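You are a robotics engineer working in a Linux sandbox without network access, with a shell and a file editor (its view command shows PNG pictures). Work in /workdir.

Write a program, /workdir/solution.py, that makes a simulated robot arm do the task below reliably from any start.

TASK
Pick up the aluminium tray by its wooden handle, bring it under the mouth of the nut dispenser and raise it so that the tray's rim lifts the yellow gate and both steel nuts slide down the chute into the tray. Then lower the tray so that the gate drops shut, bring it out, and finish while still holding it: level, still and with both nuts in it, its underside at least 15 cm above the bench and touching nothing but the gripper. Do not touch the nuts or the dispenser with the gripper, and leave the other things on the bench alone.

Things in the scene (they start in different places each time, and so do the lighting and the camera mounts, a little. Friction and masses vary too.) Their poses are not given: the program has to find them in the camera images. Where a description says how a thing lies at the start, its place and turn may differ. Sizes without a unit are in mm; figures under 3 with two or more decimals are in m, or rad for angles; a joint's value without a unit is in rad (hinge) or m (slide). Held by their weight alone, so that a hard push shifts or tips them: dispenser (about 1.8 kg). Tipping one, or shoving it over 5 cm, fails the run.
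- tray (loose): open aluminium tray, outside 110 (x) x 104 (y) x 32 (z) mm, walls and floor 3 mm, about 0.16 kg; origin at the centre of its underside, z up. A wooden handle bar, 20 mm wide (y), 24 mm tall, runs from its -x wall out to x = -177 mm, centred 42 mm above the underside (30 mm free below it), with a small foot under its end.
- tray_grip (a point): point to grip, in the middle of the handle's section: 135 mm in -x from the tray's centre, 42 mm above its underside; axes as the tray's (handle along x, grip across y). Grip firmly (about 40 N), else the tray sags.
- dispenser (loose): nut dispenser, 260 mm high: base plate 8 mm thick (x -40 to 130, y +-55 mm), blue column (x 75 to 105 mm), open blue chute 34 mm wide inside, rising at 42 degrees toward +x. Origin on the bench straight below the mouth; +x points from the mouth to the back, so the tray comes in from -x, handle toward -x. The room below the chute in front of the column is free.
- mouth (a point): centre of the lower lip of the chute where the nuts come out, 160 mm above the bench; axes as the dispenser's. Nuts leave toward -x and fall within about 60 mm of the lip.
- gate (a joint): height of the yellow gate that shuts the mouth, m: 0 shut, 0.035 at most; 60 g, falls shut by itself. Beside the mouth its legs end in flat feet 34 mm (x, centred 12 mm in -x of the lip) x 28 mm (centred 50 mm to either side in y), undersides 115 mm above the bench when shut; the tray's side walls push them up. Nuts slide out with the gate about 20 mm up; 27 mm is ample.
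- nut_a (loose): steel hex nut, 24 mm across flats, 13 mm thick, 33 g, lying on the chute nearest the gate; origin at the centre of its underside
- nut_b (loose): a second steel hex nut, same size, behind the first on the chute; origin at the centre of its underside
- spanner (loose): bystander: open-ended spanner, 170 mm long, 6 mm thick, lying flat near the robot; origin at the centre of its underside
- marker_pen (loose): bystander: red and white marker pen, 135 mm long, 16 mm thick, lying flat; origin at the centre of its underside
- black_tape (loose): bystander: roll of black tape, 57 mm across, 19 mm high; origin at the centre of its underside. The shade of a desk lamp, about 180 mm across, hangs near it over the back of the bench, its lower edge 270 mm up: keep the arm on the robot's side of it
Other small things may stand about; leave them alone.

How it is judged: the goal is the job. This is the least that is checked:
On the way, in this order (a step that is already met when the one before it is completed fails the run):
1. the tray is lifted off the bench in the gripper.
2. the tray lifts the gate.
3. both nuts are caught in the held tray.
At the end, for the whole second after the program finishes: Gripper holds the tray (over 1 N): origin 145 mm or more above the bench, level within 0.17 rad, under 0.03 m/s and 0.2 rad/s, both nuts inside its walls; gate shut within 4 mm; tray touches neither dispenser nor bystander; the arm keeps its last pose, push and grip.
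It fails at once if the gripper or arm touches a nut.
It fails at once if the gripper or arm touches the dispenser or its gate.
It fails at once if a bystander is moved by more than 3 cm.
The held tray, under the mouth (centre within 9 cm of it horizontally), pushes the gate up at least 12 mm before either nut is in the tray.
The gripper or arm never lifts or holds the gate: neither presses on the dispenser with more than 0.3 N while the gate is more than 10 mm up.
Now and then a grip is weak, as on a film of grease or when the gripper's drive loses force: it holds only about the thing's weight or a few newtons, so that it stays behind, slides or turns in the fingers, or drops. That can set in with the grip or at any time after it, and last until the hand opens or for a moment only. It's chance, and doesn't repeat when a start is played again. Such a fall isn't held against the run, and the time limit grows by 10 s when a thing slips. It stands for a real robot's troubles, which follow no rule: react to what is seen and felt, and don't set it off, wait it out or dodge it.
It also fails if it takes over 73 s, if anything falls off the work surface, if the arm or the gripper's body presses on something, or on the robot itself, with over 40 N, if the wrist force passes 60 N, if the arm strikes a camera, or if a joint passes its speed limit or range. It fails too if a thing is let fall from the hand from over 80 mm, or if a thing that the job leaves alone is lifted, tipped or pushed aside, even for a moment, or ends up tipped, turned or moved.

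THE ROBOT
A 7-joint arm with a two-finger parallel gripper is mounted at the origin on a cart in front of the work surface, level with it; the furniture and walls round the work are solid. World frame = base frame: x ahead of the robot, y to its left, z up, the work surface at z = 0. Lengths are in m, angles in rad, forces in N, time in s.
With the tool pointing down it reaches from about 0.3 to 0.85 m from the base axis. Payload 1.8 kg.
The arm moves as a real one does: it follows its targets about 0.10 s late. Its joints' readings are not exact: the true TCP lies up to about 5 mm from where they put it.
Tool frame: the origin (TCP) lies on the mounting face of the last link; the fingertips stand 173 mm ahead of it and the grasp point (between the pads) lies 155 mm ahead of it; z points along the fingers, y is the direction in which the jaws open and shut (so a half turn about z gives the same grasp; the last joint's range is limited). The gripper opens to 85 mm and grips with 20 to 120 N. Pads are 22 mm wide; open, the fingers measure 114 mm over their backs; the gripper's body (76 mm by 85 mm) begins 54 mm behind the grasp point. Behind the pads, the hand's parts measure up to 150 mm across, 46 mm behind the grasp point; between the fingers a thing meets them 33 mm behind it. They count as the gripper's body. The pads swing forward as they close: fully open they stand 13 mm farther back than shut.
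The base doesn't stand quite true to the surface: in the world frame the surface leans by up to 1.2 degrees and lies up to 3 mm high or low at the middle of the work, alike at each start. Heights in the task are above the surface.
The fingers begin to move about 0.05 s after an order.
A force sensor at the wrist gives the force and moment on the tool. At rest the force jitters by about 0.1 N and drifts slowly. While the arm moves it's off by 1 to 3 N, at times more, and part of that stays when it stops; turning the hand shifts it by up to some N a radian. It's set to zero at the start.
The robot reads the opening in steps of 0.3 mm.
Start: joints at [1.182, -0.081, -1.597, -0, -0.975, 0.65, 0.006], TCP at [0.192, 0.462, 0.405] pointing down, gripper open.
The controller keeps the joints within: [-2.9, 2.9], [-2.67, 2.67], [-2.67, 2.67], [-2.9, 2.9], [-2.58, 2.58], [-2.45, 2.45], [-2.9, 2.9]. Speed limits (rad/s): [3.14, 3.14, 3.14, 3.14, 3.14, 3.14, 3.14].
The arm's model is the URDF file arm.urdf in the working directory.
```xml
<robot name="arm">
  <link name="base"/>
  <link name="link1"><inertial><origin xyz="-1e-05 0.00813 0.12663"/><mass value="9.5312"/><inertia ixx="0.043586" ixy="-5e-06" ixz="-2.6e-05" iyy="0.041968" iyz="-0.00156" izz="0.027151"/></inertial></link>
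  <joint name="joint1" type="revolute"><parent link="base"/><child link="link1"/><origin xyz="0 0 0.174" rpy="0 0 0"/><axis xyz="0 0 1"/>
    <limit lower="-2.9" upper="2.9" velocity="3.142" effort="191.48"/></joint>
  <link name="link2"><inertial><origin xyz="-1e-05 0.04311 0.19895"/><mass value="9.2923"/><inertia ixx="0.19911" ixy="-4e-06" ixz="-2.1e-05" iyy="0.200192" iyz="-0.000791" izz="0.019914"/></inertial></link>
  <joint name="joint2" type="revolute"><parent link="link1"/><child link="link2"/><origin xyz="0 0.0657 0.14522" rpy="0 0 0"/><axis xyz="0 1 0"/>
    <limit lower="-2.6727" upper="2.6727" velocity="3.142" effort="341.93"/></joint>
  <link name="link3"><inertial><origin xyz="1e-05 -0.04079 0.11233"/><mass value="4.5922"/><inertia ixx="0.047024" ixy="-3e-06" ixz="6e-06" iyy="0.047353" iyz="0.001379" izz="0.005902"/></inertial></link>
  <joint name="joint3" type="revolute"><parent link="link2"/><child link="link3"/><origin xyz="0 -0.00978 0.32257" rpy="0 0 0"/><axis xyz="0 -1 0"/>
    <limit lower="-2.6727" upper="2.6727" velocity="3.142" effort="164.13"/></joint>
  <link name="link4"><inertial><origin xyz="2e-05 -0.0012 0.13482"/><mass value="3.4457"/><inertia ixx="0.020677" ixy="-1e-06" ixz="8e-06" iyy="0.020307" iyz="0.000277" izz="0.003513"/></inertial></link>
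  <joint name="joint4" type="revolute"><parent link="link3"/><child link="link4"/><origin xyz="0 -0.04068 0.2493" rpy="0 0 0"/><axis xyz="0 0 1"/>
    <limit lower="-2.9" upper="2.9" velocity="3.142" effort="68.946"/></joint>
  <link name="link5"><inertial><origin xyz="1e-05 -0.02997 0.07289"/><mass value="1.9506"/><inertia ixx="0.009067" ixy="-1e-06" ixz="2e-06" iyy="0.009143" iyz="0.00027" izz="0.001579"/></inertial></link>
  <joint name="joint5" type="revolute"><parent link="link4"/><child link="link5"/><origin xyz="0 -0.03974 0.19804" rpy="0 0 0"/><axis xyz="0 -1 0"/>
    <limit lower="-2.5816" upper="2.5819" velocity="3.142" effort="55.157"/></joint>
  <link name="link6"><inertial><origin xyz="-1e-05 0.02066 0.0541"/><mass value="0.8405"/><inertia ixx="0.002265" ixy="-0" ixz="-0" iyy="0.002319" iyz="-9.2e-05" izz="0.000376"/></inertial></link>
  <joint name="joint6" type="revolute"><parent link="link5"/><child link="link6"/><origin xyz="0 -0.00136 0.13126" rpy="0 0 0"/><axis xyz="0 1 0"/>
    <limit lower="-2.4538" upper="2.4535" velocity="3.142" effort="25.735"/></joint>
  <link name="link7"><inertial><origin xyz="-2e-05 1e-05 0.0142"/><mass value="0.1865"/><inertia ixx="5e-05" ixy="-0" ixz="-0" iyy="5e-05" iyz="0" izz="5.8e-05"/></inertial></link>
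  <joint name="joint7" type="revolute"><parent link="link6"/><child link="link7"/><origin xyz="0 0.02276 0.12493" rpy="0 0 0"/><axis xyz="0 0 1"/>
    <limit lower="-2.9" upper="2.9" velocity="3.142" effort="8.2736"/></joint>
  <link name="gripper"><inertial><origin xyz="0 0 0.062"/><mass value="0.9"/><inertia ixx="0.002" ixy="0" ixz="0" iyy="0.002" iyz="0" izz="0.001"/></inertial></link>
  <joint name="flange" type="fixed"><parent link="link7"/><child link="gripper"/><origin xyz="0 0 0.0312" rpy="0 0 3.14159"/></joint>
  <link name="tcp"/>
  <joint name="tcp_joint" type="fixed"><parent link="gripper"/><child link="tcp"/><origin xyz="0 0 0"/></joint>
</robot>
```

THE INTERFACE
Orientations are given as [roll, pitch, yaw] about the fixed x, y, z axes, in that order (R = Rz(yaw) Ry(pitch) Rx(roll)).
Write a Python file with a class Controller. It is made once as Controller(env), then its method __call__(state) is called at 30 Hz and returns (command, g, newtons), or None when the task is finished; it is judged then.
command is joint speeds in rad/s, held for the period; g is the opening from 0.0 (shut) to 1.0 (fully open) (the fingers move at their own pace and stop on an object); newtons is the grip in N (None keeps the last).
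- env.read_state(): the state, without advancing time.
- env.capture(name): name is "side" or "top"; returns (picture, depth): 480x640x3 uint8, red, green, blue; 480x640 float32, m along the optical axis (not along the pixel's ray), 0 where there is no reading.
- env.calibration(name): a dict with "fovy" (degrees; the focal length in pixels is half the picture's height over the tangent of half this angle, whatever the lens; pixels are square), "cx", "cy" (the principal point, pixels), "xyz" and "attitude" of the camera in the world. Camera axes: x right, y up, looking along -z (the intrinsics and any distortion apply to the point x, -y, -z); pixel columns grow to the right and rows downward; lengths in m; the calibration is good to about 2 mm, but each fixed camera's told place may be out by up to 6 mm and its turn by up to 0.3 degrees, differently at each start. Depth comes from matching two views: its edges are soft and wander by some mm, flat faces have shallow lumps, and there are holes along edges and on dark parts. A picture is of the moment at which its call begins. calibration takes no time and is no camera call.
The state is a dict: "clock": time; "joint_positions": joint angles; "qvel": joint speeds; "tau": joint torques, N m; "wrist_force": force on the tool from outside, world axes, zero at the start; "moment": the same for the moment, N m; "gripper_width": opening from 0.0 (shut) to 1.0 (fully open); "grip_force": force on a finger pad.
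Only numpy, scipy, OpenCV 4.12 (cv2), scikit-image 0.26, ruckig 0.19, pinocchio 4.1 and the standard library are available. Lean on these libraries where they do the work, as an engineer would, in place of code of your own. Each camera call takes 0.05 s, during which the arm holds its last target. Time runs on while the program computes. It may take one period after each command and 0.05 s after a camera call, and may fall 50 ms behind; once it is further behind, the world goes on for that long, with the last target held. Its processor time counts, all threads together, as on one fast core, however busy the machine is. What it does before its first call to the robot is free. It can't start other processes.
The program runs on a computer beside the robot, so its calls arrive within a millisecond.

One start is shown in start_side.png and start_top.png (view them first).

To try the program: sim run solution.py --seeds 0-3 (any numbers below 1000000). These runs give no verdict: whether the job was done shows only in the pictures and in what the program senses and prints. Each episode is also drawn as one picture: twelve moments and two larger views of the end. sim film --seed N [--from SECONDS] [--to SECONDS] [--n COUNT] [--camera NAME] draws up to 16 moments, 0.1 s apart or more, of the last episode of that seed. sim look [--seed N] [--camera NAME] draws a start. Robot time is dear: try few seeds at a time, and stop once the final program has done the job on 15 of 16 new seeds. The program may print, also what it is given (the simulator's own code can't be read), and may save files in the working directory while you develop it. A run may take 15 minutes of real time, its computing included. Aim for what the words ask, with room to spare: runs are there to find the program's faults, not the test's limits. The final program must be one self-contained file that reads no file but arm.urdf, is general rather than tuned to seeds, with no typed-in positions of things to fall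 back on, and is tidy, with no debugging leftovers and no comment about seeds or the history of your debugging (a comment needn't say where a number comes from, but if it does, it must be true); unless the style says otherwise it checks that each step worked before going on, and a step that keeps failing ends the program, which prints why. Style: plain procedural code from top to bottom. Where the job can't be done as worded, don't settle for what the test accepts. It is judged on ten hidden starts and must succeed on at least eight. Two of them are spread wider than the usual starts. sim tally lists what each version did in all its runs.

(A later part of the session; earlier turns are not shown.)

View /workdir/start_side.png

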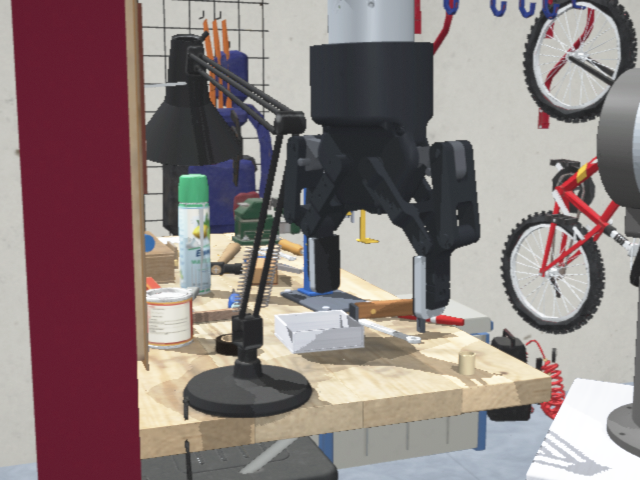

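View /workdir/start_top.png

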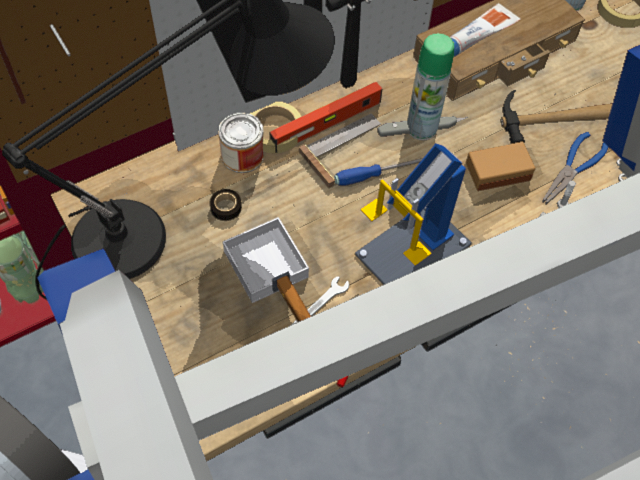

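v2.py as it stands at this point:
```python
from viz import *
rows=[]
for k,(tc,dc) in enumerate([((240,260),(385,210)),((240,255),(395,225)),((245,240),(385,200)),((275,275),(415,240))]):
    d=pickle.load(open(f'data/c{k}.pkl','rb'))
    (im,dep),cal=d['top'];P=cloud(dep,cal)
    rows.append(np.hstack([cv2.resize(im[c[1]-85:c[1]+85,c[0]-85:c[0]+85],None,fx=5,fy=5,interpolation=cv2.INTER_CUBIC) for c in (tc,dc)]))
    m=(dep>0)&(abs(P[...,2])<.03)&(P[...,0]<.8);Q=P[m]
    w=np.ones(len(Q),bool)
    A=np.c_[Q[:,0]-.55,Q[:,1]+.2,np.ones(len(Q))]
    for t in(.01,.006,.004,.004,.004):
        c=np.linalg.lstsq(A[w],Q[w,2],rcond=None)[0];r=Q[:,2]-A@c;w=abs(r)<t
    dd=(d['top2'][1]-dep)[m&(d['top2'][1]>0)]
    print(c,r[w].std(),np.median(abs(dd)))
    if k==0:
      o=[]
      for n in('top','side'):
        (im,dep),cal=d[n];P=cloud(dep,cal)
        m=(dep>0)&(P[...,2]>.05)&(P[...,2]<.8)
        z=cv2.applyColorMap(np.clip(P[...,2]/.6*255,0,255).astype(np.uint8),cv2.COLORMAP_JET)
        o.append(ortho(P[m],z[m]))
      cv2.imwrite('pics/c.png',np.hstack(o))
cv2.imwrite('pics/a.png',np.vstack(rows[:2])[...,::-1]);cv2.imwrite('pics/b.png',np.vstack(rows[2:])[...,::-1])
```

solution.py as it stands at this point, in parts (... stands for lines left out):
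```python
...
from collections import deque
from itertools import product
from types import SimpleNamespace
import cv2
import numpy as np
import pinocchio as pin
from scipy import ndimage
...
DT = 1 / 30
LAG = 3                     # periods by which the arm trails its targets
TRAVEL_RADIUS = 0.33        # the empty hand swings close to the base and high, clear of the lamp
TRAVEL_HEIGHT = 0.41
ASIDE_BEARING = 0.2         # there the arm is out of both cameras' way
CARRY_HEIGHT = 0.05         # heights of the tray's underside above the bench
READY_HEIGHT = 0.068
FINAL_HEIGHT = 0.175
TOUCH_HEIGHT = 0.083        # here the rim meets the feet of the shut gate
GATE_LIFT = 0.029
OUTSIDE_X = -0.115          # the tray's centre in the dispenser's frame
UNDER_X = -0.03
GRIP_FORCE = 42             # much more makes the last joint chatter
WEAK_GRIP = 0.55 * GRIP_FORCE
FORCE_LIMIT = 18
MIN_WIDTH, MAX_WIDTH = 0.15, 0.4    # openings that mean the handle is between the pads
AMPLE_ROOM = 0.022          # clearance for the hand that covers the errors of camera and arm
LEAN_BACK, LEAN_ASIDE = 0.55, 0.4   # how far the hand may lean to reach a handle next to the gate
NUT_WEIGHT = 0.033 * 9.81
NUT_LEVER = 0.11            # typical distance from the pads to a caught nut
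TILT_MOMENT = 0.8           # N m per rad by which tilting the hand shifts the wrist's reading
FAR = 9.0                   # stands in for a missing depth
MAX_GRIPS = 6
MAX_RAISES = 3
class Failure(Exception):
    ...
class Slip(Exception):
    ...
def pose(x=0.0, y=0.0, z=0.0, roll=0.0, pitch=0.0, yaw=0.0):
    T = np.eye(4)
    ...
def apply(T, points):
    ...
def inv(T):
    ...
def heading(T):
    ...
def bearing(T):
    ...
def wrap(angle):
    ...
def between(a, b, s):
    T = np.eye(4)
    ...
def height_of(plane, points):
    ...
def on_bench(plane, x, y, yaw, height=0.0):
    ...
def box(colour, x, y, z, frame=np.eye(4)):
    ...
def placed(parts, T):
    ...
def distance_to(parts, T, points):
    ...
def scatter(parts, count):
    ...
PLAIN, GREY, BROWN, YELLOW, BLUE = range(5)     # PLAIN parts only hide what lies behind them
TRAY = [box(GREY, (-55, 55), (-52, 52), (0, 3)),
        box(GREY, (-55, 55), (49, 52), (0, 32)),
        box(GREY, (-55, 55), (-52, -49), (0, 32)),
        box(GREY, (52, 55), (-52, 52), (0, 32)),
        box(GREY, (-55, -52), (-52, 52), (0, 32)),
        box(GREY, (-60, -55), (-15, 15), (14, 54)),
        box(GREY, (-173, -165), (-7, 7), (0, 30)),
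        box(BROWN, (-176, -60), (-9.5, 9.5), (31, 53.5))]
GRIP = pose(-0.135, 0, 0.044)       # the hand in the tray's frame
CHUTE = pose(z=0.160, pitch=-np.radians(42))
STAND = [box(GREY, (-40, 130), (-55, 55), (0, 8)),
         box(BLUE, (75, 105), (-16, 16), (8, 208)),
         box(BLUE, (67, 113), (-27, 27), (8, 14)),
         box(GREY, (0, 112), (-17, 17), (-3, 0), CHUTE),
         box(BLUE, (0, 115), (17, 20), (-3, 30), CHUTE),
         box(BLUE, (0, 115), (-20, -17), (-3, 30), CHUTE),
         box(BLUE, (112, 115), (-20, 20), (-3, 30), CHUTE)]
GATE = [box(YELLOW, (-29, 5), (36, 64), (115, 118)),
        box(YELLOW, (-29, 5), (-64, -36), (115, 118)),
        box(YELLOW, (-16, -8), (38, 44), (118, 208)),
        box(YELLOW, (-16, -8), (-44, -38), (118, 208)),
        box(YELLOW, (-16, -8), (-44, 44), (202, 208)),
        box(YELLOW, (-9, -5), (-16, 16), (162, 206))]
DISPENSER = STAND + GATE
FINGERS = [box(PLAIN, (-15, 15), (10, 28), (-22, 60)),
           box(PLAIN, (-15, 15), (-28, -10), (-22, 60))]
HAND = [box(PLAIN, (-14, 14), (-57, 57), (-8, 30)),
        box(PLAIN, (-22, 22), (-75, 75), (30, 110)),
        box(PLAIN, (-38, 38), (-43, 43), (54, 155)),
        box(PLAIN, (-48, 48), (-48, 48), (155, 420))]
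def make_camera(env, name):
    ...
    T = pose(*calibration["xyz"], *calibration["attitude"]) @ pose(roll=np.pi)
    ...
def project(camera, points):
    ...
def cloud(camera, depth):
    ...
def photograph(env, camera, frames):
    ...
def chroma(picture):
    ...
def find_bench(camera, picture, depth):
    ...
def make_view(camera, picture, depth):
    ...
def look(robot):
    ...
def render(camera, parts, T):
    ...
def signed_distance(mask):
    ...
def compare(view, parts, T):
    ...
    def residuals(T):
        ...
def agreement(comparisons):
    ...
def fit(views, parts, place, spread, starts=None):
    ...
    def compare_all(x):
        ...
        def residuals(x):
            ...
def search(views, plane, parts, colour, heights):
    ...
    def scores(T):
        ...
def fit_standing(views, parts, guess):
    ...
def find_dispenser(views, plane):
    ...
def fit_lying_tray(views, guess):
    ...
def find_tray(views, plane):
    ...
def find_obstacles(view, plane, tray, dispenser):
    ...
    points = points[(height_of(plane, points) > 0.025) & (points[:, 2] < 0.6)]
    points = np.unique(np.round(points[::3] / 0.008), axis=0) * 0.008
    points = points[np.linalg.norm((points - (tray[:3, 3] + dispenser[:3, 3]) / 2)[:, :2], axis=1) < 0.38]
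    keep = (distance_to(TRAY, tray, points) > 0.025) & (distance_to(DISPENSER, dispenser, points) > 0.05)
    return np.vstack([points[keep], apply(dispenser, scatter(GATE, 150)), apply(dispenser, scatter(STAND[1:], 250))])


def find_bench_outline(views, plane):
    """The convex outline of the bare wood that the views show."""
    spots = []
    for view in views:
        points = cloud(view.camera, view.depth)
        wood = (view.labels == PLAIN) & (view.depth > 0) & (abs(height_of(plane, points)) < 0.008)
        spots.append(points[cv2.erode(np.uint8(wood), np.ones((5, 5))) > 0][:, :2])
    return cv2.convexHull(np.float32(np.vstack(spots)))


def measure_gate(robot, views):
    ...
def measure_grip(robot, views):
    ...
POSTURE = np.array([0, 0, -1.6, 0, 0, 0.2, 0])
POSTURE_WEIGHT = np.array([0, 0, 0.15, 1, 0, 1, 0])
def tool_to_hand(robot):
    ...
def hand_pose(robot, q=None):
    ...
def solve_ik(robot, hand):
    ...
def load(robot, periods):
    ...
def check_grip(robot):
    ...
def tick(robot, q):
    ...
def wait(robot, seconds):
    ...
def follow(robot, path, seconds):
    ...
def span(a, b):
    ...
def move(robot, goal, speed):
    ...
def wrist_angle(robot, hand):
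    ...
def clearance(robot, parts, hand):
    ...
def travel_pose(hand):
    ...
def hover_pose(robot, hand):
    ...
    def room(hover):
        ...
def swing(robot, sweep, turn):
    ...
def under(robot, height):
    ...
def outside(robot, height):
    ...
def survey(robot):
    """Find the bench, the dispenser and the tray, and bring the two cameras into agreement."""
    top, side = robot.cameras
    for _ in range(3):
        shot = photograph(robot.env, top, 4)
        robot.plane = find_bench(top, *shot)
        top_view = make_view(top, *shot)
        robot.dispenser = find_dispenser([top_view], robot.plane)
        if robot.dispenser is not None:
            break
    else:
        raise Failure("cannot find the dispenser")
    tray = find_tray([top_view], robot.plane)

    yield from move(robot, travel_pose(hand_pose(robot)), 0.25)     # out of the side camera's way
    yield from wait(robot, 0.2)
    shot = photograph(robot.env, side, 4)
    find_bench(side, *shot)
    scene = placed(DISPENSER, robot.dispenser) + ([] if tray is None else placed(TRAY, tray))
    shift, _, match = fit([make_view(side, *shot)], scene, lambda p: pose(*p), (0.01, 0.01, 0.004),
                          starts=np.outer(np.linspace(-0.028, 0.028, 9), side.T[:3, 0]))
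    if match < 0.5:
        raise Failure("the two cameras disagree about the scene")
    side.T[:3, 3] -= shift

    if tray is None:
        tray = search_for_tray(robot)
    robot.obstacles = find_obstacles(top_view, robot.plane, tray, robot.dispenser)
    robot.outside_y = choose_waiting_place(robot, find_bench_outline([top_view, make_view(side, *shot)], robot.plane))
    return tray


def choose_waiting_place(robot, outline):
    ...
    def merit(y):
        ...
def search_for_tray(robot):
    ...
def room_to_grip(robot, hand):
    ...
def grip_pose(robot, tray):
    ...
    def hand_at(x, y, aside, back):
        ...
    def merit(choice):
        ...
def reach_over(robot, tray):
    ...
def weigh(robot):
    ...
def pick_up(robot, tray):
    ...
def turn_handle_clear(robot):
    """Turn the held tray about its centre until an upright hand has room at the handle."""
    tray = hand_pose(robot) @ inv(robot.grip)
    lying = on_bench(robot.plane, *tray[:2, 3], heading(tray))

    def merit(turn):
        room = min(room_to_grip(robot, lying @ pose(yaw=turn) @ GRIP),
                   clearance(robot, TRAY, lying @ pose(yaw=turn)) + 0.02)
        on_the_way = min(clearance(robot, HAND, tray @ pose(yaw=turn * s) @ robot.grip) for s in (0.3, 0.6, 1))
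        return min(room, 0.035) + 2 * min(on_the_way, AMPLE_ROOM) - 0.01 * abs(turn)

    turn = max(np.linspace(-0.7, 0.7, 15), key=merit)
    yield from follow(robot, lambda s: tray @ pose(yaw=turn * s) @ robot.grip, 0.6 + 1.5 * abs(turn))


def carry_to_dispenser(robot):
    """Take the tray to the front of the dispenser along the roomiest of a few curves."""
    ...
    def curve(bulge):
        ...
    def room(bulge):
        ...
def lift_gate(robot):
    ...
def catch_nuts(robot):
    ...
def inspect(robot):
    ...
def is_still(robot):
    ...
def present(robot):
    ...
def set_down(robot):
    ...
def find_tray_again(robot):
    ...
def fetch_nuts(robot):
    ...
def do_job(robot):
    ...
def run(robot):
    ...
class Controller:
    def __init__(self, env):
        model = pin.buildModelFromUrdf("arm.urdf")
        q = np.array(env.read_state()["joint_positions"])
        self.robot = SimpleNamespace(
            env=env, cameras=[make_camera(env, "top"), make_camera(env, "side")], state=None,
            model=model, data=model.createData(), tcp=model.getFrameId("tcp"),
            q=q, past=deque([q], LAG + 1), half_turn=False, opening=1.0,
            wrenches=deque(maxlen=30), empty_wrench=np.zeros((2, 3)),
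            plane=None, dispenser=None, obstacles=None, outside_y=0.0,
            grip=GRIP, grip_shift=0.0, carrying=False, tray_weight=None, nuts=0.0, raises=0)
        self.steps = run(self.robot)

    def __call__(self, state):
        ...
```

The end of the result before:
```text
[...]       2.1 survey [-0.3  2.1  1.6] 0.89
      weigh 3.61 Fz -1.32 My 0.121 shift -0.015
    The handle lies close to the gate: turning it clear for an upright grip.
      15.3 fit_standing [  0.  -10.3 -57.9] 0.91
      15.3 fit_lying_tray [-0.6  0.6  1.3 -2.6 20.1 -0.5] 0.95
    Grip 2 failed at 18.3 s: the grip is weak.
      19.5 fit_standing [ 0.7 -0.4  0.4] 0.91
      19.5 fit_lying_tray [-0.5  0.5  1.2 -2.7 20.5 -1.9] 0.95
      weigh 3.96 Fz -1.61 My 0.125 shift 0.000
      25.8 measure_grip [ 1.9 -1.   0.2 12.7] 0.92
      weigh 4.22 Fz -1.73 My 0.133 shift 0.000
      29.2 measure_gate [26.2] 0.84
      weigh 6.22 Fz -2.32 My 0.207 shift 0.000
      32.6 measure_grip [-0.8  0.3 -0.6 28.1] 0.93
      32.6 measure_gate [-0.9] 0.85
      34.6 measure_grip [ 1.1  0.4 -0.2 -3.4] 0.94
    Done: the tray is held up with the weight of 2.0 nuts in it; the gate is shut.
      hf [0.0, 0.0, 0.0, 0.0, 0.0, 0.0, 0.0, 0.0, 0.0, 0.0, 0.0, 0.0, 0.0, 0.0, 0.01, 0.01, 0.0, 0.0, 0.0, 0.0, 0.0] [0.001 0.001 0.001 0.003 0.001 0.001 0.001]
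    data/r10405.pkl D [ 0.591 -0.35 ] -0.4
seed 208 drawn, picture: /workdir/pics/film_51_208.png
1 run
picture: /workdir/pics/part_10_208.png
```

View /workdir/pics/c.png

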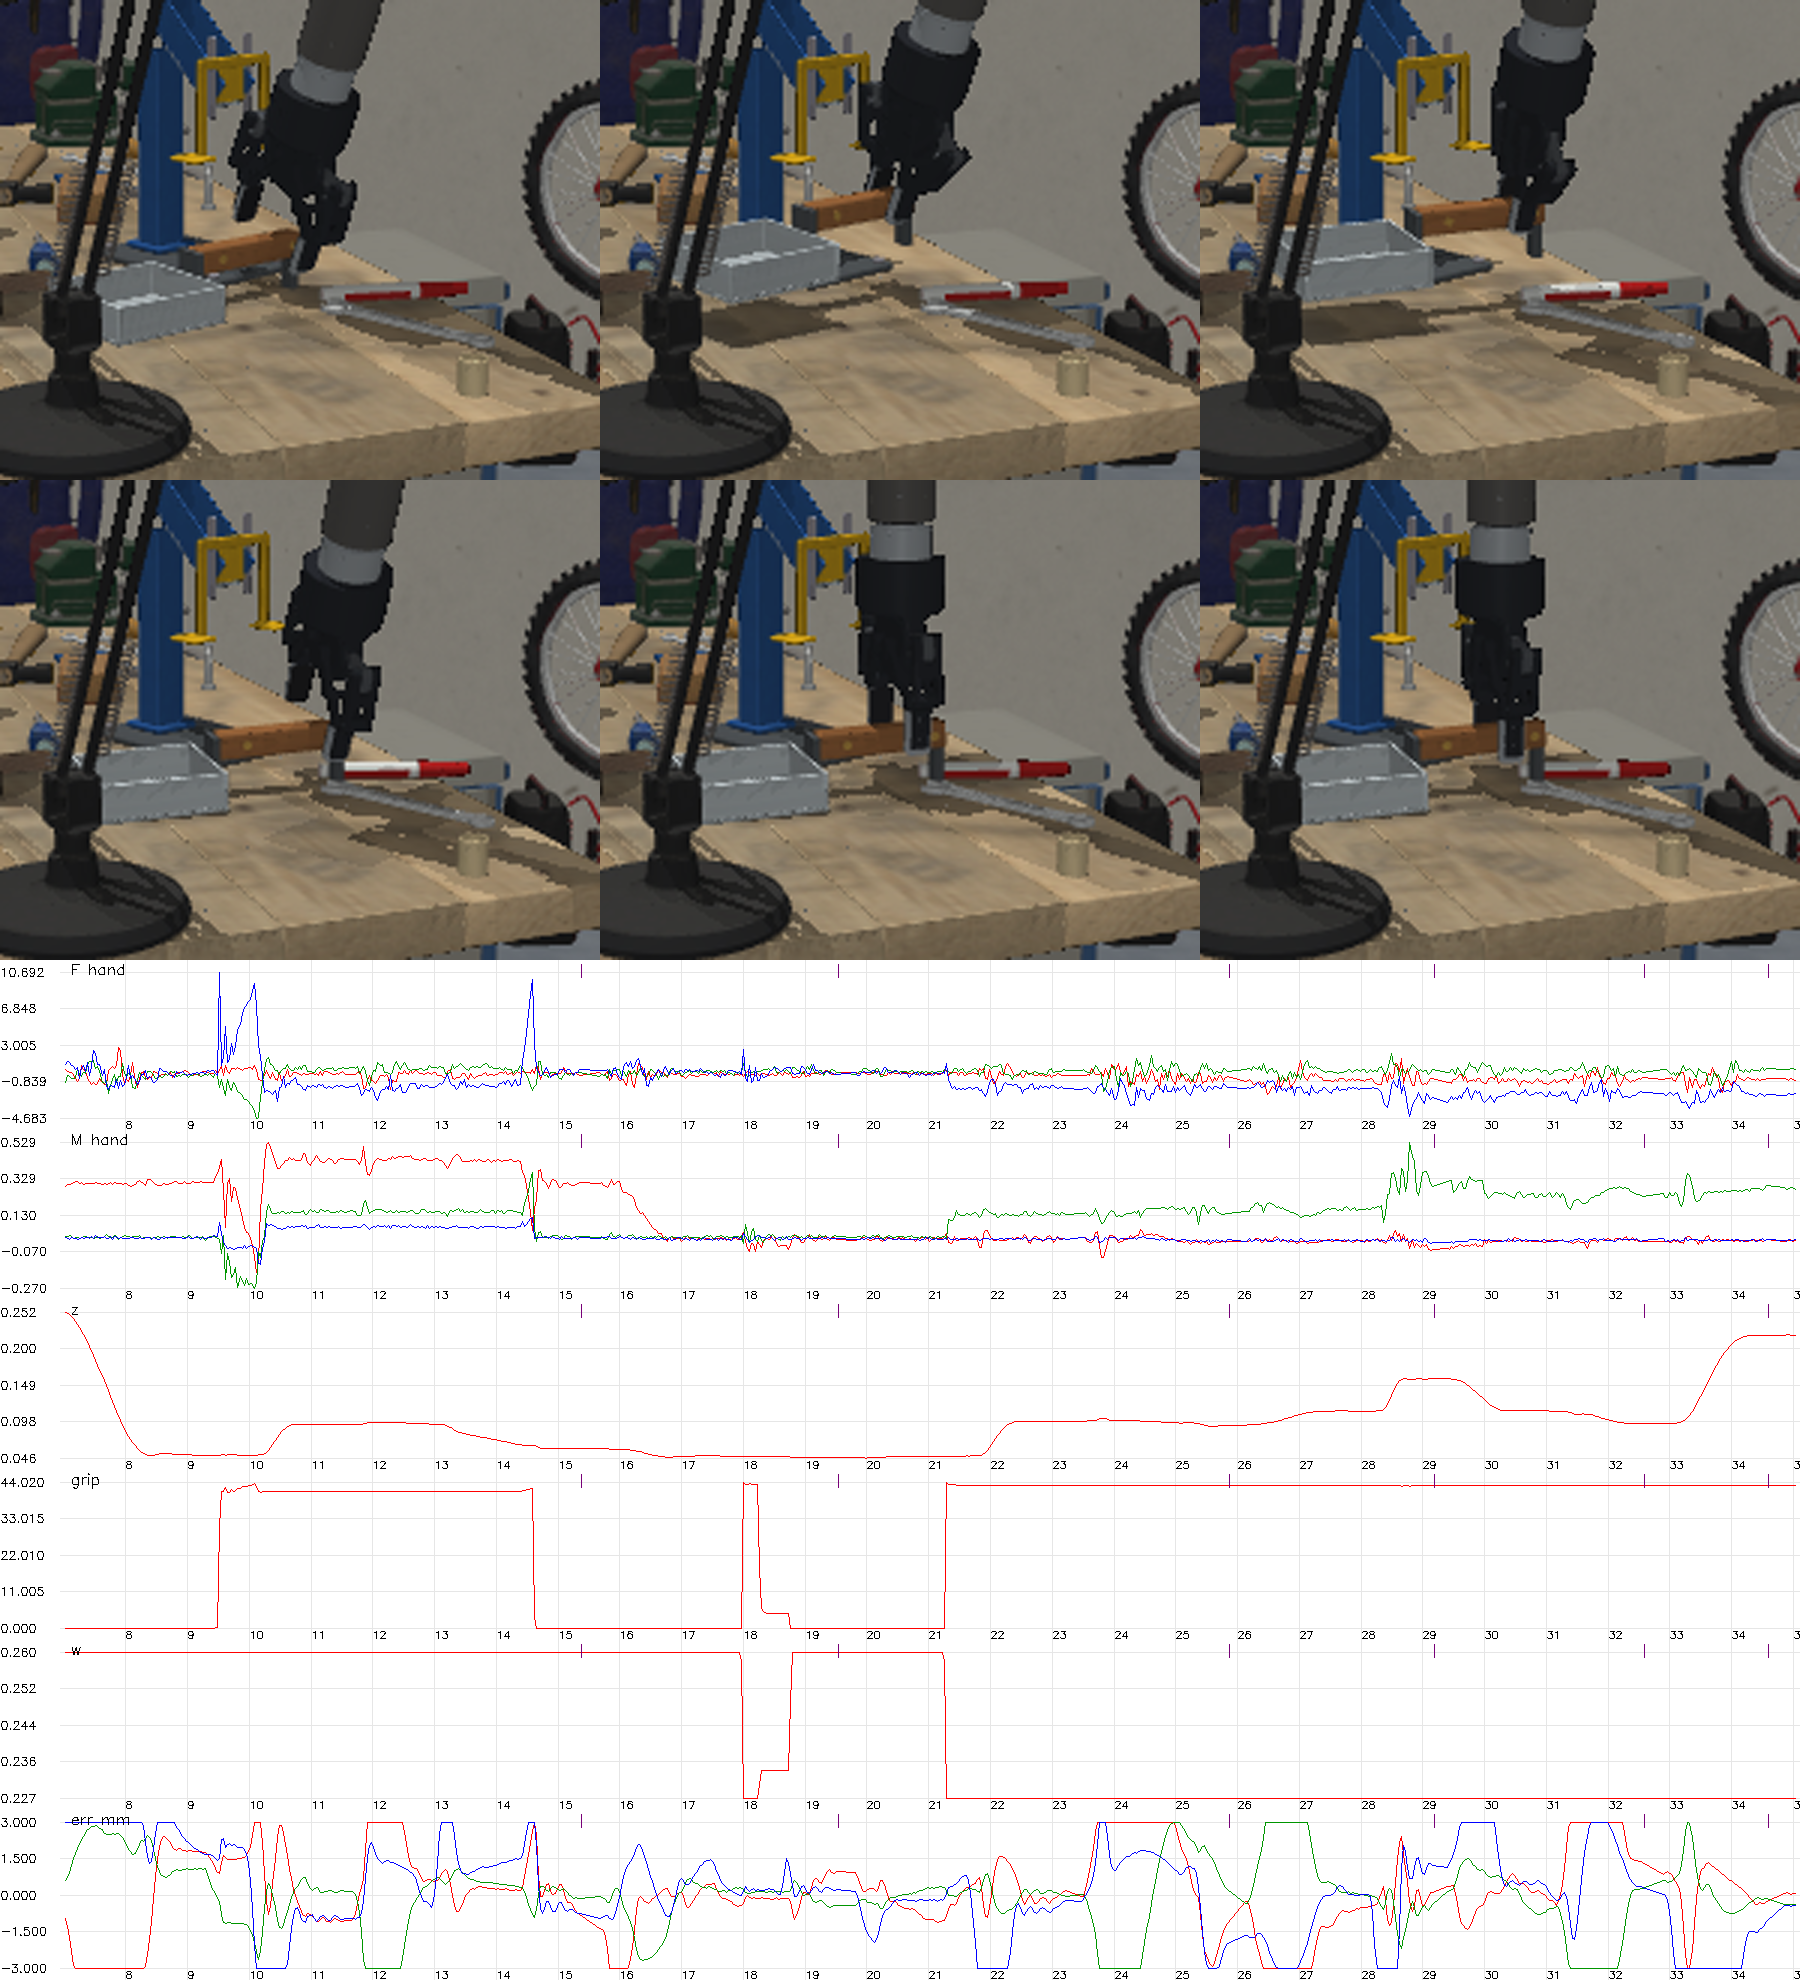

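```bash
cd /workdir; python - <<'E'
s=open('solution.py').read()
def rep(a,b):
    global s
    assert s.count(a)==1,a
    s=s.replace(a,b)
def sect(a,b,t):
    global s
    i=s.index(a);j=s.index(b,i);s=s[:i]+t+s[j:]
rep("def find_bench_outline",'''def find_litter(view, plane, tray):
    """Spots on the bench around the tray that are not bare wood."""
    points = cloud(view.camera, view.depth)
    height = height_of(plane, points)
    covered = (view.depth > 0) & (abs(height) < 0.025) & ((view.labels != PLAIN) | (height > 0.012))
    points = points[covered & (np.linalg.norm(points - tray[:3, 3], axis=2) < 0.25)][::2]
    points[:, 2] -= height_of(plane, points)
    return points[distance_to(TRAY, tray, points) > 0.012]


def find_bench_outline''')
rep("    robot.outside_y = choose","    robot.litter = find_litter(top_view, robot.plane, tray)\n    robot.outside_y = choose")
rep("obstacles=None,","obstacles=None, litter=None,")
rep('''until an upright hand has room at the handle."""''','''to where an upright hand has room, over bare wood if possible."""''')
sect("        room = min(room_to_grip(robot, lying","    turn = max(",'''        turned = lying @ pose(yaw=turn)
        room = min(room_to_grip(robot, turned @ GRIP), clearance(robot, TRAY, turned) + 0.02, 0.028)
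        on_the_way = min(clearance(robot, HAND, tray @ pose(yaw=turn * s) @ robot.grip) for s in (0.3, 0.6, 1))
        bare = distance_to(TRAY, turned, robot.litter).min(initial=0.02)
        return 2 * room + 2 * min(on_the_way, AMPLE_ROOM) + 0.5 * bare - 0.005 * abs(turn)

''')
rep("np.linspace(-0.7, 0.7, 15)","np.linspace(-0.8, 0.8, 21)")
open('solution.py','w').write(s)
E
awk 'length>120' solution.py; python -m pyflakes solution.py 2>/dev/null; for s in 208 207; do sim run solution.py --seeds $s;  sim film --seed $s --from 0 --to 17.5 --n 2 --camera top; cp pics/$(ls -t pics | head -1) pics/k$s.png; sim film --seed $s --from 15.5 --to 30 --n 2 --camera side; cp pics/$(ls -t pics | head -1) pics/l$s.png; done; python -c "
import cv2,numpy as np
cv2.imwrite('pics/c.png',np.vstack([cv2.imread(f'pics/{k}{s}.png') for s in(208,207) for k in 'kl']))"
```

View /workdir/pics/c.png

```text
seed 208: ran (34.09 s, 1.69 s of it while the program computed)
  peaks (forces smoothed over 0.04 s; joint_speed as a share of its limit): {'wrist_N': 9.35, 'joint_speed': 0.47}
  printed:
    The handle lies close to the gate: turning it clear for an upright grip.
    Done: the tray is held up with the weight of 1.8 nuts in it; the gate is shut.
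seed 208 drawn, picture: /workdir/pics/film_52_208.png
1 run
picture: /workdir/pics/part_11_208.png
picture: /workdir/pics/part_12_208.png
seed 207: ran (41.84 s, 2.08 s of it while the program computed)
  peaks (forces smoothed over 0.04 s; joint_speed as a share of its limit): {'wrist_N': 10.74, 'joint_speed': 0.44}
  printed:
    The handle lies close to the gate: turning it clear for an upright grip.
    Grip 2 failed at 22.0 s: the grip has lost its force.
    Done: the tray is held up with the weight of 2.0 nuts in it; the gate is shut.
seed 207 drawn, picture: /workdir/pics/film_53_207.png
1 run
picture: /workdir/pics/part_13_207.png
picture: /workdir/pics/part_14_207.png
```

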